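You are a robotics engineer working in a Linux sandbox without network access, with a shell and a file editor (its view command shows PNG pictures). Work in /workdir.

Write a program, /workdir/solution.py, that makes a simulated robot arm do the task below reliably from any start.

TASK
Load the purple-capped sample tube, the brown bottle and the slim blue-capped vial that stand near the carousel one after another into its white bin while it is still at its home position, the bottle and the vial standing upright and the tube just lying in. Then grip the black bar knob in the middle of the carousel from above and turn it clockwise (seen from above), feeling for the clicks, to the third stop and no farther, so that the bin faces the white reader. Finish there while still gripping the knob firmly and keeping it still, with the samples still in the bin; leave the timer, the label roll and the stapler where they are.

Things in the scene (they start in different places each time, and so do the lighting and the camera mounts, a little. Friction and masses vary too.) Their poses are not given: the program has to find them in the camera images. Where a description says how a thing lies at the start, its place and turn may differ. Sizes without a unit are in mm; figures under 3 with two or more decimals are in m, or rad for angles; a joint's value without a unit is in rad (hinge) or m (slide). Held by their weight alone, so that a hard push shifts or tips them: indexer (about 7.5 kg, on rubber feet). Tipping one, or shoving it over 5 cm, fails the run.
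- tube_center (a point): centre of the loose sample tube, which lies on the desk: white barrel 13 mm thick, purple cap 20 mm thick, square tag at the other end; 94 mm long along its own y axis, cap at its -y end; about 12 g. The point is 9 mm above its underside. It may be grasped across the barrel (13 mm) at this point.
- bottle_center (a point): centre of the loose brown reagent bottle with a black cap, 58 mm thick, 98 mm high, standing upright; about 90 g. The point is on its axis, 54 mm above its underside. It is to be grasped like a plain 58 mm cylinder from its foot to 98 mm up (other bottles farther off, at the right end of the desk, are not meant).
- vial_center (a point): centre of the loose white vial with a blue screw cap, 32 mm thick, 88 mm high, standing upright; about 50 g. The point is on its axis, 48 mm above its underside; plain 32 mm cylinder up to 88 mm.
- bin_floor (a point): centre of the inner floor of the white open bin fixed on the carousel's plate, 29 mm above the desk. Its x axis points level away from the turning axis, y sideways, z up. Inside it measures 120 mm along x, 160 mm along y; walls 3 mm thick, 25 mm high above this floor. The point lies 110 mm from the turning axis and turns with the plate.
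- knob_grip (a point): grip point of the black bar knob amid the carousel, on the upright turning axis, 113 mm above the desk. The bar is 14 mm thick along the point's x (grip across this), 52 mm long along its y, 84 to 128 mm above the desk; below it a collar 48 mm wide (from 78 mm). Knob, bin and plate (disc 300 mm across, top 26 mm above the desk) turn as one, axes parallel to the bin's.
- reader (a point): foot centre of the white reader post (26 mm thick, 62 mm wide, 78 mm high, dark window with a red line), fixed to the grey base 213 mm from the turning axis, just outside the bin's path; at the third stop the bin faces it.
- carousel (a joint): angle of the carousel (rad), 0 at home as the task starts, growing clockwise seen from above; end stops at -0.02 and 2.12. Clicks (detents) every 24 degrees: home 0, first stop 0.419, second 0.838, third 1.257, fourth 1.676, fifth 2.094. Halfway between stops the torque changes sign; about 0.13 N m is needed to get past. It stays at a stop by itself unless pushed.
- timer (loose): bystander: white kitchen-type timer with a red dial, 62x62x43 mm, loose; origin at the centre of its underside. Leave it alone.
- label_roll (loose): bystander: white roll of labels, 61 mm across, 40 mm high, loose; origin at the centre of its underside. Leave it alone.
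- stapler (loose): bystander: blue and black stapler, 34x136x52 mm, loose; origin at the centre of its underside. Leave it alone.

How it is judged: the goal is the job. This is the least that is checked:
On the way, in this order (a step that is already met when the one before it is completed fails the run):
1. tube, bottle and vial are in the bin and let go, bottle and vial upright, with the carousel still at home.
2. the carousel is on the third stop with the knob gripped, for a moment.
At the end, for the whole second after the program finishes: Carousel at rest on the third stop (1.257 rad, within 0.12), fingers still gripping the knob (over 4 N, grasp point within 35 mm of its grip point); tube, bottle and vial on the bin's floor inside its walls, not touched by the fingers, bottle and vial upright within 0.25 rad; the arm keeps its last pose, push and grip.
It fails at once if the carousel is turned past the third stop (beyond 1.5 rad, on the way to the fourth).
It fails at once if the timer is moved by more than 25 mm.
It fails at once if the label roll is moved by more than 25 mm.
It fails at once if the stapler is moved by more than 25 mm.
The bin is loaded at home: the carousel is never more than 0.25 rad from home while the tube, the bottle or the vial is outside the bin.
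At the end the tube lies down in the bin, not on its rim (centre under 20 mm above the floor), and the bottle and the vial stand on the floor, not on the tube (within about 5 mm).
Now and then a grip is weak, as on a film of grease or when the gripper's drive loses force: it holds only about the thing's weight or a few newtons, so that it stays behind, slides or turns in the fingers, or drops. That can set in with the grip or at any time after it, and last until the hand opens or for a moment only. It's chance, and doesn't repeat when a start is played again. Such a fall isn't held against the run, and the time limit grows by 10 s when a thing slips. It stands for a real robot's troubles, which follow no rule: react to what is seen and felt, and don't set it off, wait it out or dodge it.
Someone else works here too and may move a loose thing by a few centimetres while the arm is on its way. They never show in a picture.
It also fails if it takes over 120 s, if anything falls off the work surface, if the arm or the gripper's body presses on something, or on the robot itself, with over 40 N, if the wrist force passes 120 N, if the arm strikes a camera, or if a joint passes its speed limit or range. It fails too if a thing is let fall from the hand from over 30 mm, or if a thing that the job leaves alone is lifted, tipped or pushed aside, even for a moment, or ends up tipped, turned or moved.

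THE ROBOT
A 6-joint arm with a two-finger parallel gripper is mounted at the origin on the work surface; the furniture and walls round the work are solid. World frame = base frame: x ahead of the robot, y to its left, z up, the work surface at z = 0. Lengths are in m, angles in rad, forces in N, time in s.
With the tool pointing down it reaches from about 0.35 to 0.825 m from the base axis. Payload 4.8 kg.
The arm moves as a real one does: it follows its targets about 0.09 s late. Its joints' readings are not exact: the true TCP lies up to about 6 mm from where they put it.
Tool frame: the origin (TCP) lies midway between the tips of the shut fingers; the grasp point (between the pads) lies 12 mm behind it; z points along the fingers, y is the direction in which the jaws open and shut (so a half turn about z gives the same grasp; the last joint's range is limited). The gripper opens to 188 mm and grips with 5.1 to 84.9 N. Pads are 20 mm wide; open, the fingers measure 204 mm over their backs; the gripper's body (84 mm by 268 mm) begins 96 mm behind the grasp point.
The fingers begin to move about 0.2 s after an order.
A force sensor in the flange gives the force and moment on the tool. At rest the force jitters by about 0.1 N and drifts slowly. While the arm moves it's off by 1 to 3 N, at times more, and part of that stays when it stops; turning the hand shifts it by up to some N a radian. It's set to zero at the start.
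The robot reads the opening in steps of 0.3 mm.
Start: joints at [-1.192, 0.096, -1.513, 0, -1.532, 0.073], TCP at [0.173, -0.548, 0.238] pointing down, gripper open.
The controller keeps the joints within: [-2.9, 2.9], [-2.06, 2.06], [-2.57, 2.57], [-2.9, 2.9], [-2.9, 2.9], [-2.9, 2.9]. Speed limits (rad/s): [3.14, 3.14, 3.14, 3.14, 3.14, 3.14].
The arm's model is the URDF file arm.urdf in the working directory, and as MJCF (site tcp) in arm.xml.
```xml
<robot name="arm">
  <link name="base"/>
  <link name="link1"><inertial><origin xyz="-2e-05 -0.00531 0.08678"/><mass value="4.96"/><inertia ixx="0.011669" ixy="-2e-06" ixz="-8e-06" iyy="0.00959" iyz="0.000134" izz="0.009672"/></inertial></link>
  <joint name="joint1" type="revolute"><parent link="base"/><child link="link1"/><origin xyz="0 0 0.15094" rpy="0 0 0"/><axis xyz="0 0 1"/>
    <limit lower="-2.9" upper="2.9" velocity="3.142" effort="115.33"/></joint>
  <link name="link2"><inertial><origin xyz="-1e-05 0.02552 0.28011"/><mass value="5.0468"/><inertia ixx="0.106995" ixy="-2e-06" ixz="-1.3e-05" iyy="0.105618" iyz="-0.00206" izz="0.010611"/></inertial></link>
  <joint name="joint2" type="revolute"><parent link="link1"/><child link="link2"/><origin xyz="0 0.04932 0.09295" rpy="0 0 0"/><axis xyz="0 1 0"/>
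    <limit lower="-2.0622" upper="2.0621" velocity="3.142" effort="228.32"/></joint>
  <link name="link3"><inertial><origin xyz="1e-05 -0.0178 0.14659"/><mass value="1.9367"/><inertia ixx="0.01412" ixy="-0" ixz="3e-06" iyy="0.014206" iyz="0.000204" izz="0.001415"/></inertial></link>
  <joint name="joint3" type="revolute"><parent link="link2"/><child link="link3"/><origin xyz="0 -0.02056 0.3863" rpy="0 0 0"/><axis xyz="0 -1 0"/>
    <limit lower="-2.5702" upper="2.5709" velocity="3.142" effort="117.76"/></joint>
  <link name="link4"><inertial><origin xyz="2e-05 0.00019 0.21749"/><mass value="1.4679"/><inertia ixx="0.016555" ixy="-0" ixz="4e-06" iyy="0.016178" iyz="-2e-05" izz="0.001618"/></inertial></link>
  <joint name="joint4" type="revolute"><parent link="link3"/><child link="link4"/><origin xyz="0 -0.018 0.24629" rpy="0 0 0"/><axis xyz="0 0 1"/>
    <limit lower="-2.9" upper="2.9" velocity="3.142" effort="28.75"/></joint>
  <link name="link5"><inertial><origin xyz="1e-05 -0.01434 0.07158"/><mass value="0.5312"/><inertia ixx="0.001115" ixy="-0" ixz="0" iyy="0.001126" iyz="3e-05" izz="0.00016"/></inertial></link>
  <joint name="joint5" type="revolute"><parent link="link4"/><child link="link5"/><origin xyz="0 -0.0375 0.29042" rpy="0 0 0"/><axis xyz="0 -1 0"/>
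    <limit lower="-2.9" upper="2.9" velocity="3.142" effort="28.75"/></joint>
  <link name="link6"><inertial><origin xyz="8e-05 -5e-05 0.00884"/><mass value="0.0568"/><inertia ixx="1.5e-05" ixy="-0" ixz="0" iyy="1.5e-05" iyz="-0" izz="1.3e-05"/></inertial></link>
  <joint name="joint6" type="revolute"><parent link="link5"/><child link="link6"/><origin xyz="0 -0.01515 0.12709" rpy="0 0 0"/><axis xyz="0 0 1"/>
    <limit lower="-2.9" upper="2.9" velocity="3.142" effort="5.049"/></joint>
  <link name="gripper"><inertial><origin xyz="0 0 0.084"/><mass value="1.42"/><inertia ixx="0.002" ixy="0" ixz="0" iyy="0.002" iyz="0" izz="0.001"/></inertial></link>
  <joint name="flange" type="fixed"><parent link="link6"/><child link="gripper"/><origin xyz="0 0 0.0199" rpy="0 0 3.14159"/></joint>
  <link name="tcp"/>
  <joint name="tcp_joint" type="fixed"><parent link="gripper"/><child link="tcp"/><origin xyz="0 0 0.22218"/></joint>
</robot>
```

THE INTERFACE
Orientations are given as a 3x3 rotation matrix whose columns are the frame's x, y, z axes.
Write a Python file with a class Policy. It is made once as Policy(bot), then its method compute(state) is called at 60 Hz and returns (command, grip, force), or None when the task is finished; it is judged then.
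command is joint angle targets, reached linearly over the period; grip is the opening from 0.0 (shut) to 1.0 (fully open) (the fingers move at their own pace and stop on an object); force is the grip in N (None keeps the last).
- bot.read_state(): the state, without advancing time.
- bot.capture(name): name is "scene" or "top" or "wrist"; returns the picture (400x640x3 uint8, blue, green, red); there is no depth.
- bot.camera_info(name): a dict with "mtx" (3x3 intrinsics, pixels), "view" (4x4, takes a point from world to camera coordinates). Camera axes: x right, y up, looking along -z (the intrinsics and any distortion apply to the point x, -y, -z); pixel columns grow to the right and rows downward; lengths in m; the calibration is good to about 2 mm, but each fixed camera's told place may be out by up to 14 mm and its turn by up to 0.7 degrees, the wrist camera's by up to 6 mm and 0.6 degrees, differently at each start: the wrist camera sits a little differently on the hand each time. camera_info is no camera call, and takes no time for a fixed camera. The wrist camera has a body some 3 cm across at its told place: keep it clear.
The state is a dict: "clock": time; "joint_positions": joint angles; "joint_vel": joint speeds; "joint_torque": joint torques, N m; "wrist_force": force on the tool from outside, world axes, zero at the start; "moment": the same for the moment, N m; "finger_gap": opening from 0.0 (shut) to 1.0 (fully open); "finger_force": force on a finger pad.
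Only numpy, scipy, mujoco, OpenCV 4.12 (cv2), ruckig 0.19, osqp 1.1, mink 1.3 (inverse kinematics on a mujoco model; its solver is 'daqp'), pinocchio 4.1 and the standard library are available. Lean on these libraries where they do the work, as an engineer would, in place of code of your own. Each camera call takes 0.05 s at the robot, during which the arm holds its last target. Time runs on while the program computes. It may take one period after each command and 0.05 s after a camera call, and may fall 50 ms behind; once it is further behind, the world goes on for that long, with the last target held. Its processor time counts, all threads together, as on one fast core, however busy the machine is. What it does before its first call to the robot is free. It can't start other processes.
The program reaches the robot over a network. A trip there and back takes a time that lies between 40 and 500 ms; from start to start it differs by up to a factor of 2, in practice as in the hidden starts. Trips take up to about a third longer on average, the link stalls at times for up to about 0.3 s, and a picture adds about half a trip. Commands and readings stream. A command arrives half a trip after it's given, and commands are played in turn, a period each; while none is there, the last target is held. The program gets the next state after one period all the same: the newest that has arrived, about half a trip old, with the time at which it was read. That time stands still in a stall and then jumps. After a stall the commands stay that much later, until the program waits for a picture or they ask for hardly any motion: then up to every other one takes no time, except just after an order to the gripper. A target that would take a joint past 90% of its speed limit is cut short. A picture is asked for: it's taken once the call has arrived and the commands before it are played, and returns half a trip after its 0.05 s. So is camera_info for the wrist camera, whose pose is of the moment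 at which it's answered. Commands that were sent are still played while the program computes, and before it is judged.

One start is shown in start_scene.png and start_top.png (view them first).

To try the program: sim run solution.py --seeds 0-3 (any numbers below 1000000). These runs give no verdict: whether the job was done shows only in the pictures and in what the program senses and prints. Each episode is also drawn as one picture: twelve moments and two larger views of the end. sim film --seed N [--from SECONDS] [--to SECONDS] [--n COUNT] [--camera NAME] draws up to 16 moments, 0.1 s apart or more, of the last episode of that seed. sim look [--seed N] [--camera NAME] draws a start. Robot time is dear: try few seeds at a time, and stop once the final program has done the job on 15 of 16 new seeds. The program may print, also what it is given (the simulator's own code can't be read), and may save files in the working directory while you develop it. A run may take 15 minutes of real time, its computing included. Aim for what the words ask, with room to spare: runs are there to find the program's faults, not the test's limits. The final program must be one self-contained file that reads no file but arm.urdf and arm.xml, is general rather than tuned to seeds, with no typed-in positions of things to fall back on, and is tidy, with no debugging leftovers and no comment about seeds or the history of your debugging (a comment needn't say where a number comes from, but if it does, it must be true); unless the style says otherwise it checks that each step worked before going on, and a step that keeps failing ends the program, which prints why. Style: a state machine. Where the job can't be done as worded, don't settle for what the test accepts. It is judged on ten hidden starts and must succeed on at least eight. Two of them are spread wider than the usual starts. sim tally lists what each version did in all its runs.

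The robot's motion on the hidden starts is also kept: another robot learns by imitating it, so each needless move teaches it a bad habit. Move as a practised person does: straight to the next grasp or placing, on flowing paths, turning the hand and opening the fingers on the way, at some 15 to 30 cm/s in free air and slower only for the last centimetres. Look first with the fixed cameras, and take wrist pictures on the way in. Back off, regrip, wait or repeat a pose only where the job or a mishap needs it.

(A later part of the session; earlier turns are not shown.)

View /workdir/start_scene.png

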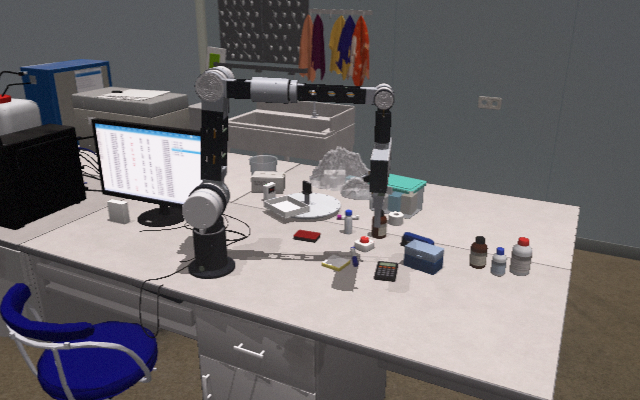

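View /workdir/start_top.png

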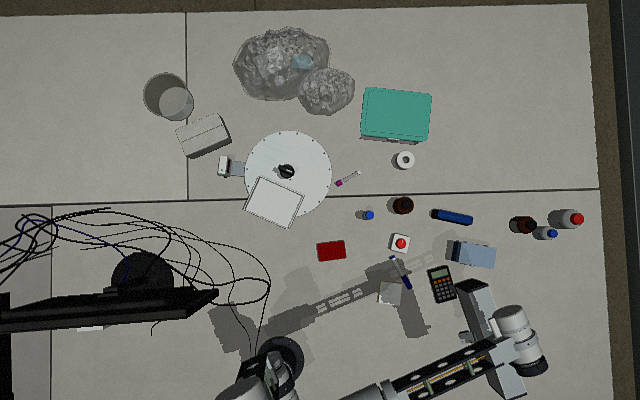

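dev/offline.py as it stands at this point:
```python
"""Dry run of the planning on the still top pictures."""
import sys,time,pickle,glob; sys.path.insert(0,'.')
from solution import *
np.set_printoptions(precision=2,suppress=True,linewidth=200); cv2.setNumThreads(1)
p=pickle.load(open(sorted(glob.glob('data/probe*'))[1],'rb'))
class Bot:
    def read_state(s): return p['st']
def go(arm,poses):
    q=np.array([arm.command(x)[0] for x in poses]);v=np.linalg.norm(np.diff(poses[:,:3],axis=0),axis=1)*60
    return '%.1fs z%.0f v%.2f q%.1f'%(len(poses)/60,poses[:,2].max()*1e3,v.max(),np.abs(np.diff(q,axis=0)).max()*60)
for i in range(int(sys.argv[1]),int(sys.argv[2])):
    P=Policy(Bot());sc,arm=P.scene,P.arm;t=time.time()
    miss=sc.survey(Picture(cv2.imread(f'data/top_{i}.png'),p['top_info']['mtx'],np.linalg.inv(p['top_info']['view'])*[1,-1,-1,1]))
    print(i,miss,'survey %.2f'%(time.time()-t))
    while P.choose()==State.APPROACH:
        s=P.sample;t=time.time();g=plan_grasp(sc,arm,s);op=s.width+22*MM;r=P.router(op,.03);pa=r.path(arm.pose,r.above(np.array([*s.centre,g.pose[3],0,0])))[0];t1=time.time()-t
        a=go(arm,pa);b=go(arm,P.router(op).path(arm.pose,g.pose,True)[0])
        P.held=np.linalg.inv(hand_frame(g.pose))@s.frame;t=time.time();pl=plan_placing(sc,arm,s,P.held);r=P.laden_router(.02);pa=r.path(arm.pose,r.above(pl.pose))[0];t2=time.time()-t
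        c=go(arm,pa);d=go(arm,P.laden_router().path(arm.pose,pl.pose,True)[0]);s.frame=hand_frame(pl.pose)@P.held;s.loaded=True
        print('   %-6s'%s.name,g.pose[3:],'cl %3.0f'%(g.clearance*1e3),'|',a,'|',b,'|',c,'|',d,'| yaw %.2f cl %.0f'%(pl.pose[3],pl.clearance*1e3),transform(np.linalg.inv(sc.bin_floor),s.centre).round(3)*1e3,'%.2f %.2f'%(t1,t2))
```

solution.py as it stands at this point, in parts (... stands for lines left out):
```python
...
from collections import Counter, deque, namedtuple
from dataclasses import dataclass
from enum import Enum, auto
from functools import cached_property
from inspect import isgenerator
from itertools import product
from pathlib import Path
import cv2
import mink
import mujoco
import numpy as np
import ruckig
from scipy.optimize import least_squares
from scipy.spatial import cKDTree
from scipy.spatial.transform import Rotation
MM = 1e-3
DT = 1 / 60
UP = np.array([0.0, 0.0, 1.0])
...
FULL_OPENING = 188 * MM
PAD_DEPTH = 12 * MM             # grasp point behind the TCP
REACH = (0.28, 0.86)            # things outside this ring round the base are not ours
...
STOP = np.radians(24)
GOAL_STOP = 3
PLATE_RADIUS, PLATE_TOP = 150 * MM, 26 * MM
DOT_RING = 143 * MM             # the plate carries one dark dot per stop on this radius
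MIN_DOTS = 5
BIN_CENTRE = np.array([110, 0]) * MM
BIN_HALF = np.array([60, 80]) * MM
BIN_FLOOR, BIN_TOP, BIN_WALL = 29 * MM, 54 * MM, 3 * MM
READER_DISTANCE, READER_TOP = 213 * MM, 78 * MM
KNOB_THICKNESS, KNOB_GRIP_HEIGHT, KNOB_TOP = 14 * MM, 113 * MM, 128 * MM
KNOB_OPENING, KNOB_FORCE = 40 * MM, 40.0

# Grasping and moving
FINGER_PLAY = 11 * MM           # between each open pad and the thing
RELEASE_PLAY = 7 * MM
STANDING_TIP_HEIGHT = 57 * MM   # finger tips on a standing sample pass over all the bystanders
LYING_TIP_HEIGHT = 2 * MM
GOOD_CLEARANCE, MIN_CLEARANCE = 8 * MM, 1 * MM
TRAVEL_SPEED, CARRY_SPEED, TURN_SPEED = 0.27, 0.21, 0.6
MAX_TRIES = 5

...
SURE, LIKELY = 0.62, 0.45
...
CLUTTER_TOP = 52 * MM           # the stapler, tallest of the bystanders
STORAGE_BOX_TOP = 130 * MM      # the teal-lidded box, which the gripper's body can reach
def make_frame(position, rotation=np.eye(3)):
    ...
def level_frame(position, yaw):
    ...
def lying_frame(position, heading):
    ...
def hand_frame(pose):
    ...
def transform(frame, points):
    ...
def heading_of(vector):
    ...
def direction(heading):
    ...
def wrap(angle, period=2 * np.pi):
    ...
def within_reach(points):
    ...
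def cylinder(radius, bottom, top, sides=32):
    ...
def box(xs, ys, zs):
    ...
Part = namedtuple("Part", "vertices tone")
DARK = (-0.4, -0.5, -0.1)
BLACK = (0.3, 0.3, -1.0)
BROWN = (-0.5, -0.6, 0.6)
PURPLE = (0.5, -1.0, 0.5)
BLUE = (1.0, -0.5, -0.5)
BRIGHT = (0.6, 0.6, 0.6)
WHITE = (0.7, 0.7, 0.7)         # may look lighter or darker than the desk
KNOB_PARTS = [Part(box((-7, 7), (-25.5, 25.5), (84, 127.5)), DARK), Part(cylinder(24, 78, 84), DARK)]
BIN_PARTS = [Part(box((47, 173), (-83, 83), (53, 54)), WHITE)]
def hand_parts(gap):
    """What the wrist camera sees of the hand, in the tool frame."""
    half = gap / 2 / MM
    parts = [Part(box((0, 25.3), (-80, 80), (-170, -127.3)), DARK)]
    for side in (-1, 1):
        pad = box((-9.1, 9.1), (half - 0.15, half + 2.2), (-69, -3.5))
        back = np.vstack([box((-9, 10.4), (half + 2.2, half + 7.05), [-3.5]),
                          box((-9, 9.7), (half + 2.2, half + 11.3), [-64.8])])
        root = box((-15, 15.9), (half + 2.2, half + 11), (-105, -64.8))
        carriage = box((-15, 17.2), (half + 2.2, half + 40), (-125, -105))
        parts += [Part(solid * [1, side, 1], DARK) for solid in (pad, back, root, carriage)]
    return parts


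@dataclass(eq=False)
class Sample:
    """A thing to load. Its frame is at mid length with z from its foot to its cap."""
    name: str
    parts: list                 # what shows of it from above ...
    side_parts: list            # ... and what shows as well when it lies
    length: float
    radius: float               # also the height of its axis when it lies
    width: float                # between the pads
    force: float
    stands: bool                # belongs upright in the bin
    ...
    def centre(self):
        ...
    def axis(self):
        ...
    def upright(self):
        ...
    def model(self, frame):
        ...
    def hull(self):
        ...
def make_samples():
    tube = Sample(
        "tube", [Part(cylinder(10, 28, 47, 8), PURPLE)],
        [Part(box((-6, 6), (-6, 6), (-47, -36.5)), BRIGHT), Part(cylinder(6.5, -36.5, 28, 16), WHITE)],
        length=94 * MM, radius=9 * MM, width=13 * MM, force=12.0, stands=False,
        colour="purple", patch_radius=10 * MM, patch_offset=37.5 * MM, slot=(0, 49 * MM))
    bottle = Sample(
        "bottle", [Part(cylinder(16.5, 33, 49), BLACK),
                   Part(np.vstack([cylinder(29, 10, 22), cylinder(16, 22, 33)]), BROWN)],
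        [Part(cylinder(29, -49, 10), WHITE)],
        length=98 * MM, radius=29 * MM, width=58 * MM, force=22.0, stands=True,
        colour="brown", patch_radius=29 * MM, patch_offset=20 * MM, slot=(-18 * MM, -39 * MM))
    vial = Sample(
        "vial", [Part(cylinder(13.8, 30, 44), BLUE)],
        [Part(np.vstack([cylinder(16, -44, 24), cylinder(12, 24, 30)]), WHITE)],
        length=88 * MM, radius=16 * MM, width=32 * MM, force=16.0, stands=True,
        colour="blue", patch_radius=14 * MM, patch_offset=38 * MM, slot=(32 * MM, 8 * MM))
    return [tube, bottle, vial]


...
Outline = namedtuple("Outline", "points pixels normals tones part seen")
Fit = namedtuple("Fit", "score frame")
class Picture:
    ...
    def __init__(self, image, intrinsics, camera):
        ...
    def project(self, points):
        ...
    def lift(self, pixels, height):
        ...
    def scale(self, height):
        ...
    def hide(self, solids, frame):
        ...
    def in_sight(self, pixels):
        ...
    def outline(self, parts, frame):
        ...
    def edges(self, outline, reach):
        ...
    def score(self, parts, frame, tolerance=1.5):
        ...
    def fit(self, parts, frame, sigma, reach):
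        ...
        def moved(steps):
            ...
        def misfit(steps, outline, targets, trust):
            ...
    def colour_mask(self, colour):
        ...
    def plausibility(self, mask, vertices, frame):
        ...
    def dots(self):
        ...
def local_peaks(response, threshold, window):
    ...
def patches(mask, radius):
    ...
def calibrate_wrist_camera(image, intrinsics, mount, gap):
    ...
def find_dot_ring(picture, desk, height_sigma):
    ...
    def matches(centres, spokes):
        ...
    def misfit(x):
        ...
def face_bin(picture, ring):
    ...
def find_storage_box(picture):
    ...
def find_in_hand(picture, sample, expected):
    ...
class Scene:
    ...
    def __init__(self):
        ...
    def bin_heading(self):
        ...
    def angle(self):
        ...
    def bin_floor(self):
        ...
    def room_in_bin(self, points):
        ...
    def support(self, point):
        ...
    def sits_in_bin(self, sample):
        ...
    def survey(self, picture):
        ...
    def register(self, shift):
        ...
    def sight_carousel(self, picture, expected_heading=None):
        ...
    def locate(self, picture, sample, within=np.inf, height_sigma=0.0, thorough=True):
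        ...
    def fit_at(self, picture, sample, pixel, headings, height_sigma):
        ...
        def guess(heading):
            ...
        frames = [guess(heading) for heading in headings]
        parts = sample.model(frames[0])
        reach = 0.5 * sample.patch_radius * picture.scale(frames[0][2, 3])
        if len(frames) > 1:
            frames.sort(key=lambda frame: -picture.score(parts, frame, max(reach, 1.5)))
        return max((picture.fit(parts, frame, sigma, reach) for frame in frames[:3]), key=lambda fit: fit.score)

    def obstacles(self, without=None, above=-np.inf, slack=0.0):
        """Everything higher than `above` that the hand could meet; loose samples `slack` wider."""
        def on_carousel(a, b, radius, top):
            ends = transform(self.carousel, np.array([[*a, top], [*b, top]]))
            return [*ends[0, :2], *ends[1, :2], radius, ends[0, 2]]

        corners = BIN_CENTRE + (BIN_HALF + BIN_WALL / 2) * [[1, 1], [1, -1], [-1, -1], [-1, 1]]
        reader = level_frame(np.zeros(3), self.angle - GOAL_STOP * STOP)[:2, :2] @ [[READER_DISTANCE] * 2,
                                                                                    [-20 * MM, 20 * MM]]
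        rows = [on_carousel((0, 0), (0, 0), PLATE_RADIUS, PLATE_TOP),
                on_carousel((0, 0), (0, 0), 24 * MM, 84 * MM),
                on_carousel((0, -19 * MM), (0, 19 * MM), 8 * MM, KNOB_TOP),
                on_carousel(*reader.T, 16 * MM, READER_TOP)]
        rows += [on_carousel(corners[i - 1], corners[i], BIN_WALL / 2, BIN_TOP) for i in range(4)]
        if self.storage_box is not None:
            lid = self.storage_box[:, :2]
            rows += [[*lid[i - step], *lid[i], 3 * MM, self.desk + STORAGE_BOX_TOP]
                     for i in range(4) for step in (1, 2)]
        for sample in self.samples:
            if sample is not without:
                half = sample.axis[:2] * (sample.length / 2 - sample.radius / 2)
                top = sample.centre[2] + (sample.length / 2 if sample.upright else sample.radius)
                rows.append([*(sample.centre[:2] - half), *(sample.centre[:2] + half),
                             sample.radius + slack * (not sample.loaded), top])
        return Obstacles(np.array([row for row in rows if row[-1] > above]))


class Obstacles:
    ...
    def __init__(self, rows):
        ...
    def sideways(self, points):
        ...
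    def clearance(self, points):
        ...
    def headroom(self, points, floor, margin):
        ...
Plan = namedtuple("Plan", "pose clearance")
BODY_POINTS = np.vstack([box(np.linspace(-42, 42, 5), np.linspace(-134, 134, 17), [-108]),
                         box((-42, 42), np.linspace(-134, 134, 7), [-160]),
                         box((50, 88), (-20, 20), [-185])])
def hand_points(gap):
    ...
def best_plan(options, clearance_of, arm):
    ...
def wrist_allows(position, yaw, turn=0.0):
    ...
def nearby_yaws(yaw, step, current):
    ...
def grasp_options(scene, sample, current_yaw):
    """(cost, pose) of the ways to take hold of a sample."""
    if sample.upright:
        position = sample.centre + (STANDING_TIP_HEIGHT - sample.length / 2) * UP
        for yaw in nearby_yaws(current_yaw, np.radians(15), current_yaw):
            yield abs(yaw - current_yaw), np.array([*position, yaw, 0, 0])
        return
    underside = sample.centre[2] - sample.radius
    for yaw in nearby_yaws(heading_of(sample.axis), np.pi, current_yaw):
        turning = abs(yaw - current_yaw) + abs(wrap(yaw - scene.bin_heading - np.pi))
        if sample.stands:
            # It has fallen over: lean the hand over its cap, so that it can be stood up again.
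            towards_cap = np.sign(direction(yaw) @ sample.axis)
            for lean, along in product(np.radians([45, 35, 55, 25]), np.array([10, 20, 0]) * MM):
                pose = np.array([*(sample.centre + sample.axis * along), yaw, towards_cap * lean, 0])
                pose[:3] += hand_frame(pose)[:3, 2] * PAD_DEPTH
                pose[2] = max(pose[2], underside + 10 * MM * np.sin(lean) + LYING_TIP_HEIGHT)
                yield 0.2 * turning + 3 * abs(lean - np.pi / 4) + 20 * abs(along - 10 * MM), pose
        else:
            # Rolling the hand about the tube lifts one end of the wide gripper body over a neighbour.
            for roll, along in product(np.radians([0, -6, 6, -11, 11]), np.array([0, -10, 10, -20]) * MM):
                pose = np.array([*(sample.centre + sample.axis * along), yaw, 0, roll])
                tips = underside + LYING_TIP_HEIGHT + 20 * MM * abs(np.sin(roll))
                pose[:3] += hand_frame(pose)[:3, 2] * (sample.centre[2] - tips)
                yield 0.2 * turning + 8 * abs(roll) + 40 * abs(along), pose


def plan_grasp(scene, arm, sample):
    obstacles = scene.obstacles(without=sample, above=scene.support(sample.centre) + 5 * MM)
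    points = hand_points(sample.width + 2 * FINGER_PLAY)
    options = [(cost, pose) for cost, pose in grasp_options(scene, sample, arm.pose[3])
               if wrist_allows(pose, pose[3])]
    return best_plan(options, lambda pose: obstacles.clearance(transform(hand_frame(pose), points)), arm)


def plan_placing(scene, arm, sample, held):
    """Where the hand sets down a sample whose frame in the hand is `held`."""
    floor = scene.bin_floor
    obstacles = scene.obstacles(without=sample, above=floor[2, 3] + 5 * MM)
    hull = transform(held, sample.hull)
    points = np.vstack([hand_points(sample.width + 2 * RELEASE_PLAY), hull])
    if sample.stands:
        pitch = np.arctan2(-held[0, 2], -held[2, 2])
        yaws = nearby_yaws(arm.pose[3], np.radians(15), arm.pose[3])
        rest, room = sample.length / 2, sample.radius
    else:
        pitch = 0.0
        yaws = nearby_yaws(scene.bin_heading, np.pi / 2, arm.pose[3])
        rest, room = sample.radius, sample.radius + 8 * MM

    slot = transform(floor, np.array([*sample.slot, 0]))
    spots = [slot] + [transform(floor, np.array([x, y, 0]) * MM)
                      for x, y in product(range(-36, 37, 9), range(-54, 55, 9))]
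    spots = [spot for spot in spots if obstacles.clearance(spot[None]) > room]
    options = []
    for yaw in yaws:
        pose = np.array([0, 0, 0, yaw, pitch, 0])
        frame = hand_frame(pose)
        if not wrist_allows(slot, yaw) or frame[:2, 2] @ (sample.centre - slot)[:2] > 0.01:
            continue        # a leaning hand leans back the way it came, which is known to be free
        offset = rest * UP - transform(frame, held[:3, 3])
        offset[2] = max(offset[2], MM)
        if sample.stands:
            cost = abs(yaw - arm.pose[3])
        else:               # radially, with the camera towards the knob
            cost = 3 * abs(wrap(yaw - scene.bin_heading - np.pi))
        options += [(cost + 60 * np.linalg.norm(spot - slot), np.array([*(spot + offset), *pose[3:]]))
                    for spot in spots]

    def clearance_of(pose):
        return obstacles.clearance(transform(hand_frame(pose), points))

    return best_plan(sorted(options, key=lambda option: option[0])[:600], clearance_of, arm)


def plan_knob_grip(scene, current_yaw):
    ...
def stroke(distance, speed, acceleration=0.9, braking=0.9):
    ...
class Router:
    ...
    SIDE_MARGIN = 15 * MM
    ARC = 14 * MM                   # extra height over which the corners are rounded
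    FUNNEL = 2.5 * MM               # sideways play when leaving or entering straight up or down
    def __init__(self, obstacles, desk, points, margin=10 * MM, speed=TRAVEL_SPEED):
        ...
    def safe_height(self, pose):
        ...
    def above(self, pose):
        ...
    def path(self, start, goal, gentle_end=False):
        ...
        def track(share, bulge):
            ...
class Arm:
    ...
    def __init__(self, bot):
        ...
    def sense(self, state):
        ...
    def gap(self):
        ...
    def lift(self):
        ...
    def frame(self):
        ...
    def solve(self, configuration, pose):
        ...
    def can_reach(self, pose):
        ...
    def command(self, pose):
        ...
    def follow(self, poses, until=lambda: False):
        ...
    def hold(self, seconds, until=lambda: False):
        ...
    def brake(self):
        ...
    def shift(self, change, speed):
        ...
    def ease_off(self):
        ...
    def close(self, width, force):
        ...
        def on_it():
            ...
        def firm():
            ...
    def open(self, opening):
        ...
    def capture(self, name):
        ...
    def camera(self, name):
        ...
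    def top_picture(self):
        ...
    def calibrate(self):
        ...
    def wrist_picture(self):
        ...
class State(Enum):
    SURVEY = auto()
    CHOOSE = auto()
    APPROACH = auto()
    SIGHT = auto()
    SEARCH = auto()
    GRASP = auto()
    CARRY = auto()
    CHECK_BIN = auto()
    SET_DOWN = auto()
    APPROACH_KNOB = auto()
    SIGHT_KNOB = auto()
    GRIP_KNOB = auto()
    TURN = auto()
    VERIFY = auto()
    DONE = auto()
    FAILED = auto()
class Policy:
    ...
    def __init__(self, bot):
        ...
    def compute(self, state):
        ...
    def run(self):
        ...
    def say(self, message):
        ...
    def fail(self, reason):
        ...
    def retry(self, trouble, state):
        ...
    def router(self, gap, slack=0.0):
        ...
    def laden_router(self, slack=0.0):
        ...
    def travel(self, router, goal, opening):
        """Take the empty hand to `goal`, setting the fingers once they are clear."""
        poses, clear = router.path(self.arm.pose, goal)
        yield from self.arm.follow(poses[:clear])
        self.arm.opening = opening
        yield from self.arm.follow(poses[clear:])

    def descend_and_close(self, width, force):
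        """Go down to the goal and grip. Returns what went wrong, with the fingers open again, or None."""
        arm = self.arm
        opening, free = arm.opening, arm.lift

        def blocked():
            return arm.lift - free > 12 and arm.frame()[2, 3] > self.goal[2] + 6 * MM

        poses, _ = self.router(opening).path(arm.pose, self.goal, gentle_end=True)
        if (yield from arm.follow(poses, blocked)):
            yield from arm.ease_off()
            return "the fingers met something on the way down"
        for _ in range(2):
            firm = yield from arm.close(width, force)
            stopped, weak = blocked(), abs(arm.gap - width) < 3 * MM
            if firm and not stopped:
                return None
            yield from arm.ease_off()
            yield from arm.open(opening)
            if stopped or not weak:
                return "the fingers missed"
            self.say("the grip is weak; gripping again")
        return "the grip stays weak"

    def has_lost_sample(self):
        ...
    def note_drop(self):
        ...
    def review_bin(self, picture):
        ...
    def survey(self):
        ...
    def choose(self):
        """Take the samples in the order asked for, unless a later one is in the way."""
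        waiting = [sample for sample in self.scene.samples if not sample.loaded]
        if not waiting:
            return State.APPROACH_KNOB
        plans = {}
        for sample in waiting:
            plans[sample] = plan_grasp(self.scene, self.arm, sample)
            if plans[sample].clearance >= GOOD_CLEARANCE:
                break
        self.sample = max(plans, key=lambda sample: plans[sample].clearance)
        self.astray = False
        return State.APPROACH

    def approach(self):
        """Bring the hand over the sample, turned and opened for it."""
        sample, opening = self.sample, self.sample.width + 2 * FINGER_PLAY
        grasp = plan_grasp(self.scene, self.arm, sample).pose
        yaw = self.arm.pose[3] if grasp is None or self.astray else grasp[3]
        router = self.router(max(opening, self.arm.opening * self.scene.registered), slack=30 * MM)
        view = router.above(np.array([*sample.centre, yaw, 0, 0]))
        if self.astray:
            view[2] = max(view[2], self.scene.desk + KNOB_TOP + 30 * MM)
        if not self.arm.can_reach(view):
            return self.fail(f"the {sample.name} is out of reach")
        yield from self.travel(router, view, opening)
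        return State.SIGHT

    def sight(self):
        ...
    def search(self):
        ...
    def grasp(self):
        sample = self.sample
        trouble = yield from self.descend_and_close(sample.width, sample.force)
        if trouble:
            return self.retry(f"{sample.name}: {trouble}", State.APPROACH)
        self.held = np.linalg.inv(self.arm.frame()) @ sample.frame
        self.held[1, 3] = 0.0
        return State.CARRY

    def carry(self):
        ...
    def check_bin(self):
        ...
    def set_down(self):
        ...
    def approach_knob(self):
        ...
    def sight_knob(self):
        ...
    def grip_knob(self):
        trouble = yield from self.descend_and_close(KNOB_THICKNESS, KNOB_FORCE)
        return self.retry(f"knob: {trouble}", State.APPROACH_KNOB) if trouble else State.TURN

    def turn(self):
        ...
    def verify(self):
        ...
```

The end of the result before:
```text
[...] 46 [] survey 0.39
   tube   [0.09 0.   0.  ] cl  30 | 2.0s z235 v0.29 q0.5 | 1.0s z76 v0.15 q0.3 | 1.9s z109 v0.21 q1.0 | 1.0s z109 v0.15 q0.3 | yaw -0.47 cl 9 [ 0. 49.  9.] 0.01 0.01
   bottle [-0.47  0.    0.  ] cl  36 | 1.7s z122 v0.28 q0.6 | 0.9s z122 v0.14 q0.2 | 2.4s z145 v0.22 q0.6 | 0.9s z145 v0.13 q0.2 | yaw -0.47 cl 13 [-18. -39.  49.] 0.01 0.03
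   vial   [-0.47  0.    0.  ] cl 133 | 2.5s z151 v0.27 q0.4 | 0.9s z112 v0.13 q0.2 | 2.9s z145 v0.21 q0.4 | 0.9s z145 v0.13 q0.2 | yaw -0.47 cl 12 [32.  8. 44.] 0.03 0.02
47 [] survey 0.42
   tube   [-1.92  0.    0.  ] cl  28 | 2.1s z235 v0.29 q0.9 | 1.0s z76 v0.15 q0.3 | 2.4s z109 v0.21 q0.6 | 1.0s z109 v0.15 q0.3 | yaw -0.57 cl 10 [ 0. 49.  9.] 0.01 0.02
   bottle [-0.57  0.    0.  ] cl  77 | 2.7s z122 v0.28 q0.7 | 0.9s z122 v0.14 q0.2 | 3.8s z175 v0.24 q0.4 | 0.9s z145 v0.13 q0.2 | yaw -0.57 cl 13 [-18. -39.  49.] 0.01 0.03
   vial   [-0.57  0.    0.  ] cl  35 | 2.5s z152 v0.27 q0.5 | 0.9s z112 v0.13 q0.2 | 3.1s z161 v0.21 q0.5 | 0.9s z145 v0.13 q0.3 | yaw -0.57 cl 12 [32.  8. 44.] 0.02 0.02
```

```bash
cd /workdir; python3 - <<'E'
s=open('solution.py').read()
def R(a,b,n=1):
    global s
    assert s.count(a)>=1,a
    s=s.replace(a,b)
R("FINGER_PLAY = 11 * MM           # between each open pad and the thing\n","VIEW_OPENING = 64 * MM          # the fingers hide little from the wrist camera\n")
R("    force: float\n","    opening: float              # with which the fingers go down round it\n    force: float\n")
R("width=13 * MM, force","width=13 * MM, opening=28 * MM, force");R("width=58 * MM, force","width=58 * MM, opening=80 * MM, force");R("width=32 * MM, force","width=32 * MM, opening=54 * MM, force")
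R("def obstacles(self, without=None,","def obstacles(self, without=(),")
R("if sample is not without:","if sample not in without:")
R("without=sample,","without=[sample],")
R("def plan_grasp(scene, arm, sample):\n    obstacles = scene.obstacles(without=[sample],","def plan_grasp(scene, arm, sample, ignore=()):\n    obstacles = scene.obstacles(without=[sample, *ignore],")
R("hand_points(sample.width + 2 * FINGER_PLAY)","hand_points(sample.opening)")
R("[0, -6, 6, -11, 11]","[0, -6, 6, -11, 11, -16, 16]");R("20 * MM * abs(np.sin(roll))","11 * MM * abs(np.sin(roll))")
R('''        plans = {}
        for sample in waiting:
            plans[sample] = plan_grasp(self.scene, self.arm, sample)
            if plans[sample].clearance >= GOOD_CLEARANCE:
                break
        self.sample = max(plans, key=lambda sample: plans[sample].clearance)
''','''
        def unhindered(sample):
            clearance = plan_grasp(self.scene, self.arm, sample).clearance
            return (clearance >= GOOD_CLEARANCE
                    or clearance > plan_grasp(self.scene, self.arm, sample, ignore=waiting).clearance - 2 * MM)

        self.sample = next(filter(unhindered, waiting), waiting[0])
''')
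R("self.sample, self.sample.width + 2 * FINGER_PLAY","self.sample, max(self.sample.opening, VIEW_OPENING)")
R("def descend_and_close(self, width, force):","def descend_and_close(self, width, opening, force):")
R("opening, free = arm.opening, arm.lift","arm.opening, free = opening, arm.lift")
R("descend_and_close(sample.width, sample.force)","descend_and_close(sample.width, sample.opening, sample.force)")
R("descend_and_close(KNOB_THICKNESS, KNOB_FORCE)","descend_and_close(KNOB_THICKNESS, KNOB_OPENING, KNOB_FORCE)")
open('solution.py','w').write(s)
E
sed -i 's/op=s.width+22\*MM/op=s.opening/' dev/offline.py; OMP_NUM_THREADS=1 python3 dev/offline.py 25 26; time sim run dev/wrap.py --seeds 0-1
```

```text
25 [] survey 0.35
   tube   [-1.92  0.    0.28] cl   7 | 2.5s z235 v0.28 q0.8 | 1.4s z76 v0.15 q1.0 | 2.2s z112 v0.21 q1.1 | 1.0s z112 v0.15 q0.3 | yaw -0.57 cl 9 [ 0. 49.  9.] 0.02 0.02
   bottle [-0.57  0.    0.  ] cl 137 | 2.0s z122 v0.28 q0.5 | 0.9s z122 v0.14 q0.2 | 3.0s z145 v0.21 q0.4 | 0.9s z145 v0.13 q0.2 | yaw -0.57 cl 13 [-18. -39.  49.] 0.01 0.02
   vial   [-0.57  0.    0.  ] cl 111 | 2.2s z151 v0.27 q0.6 | 0.9s z112 v0.13 q0.3 | 2.4s z145 v0.21 q0.5 | 0.9s z145 v0.13 q0.3 | yaw -0.57 cl 12 [32.  8. 44.] 0.02 0.02
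seed 0: ran (53.57 s, 2.44 s of it while the program computed)
  peaks (forces smoothed over 0.04 s; joint_speed as a share of its limit): {'wrist_N': 9.85, 'joint_speed': 0.58}
  printed:
    [  9.4 s] the wrist camera does not show the carousel; trying again
    [ 11.7 s] the tube is set down in the bin
    [ 21.4 s] the bottle is set down in the bin
    [ 32.4 s] the vial is set down in the bin
    [ 35.0 s] the tube is not seen to sit in the bin; trying again
    [ 39.0 s] the tube is not seen to sit in the bin; trying again
    [ 43.3 s] the tube is not seen to sit in the bin; trying again
    [ 47.5 s] the tube is not seen to sit in the bin; trying again
    [ 51.8 s] giving up: the tube is not seen to sit in the bin, 5 times
    saved 1799222055965
seed 1: ran (13.06 s, 0.37 s of it while the program computed)
  peaks (forces smoothed over 0.04 s; joint_speed as a share of its limit): {'wrist_N': 17.53, 'joint_speed': 0.18}
  printed:
    [ 11.6 s] giving up: the fingers do not open
    saved 1799221967773
seed 0 drawn, picture: /workdir/pics/film_5_0.png
seed 1 drawn, picture: /workdir/pics/film_5_1.png
2 run

real	2m10.622s
user	0m0.057s
sys	0m0.009s
```

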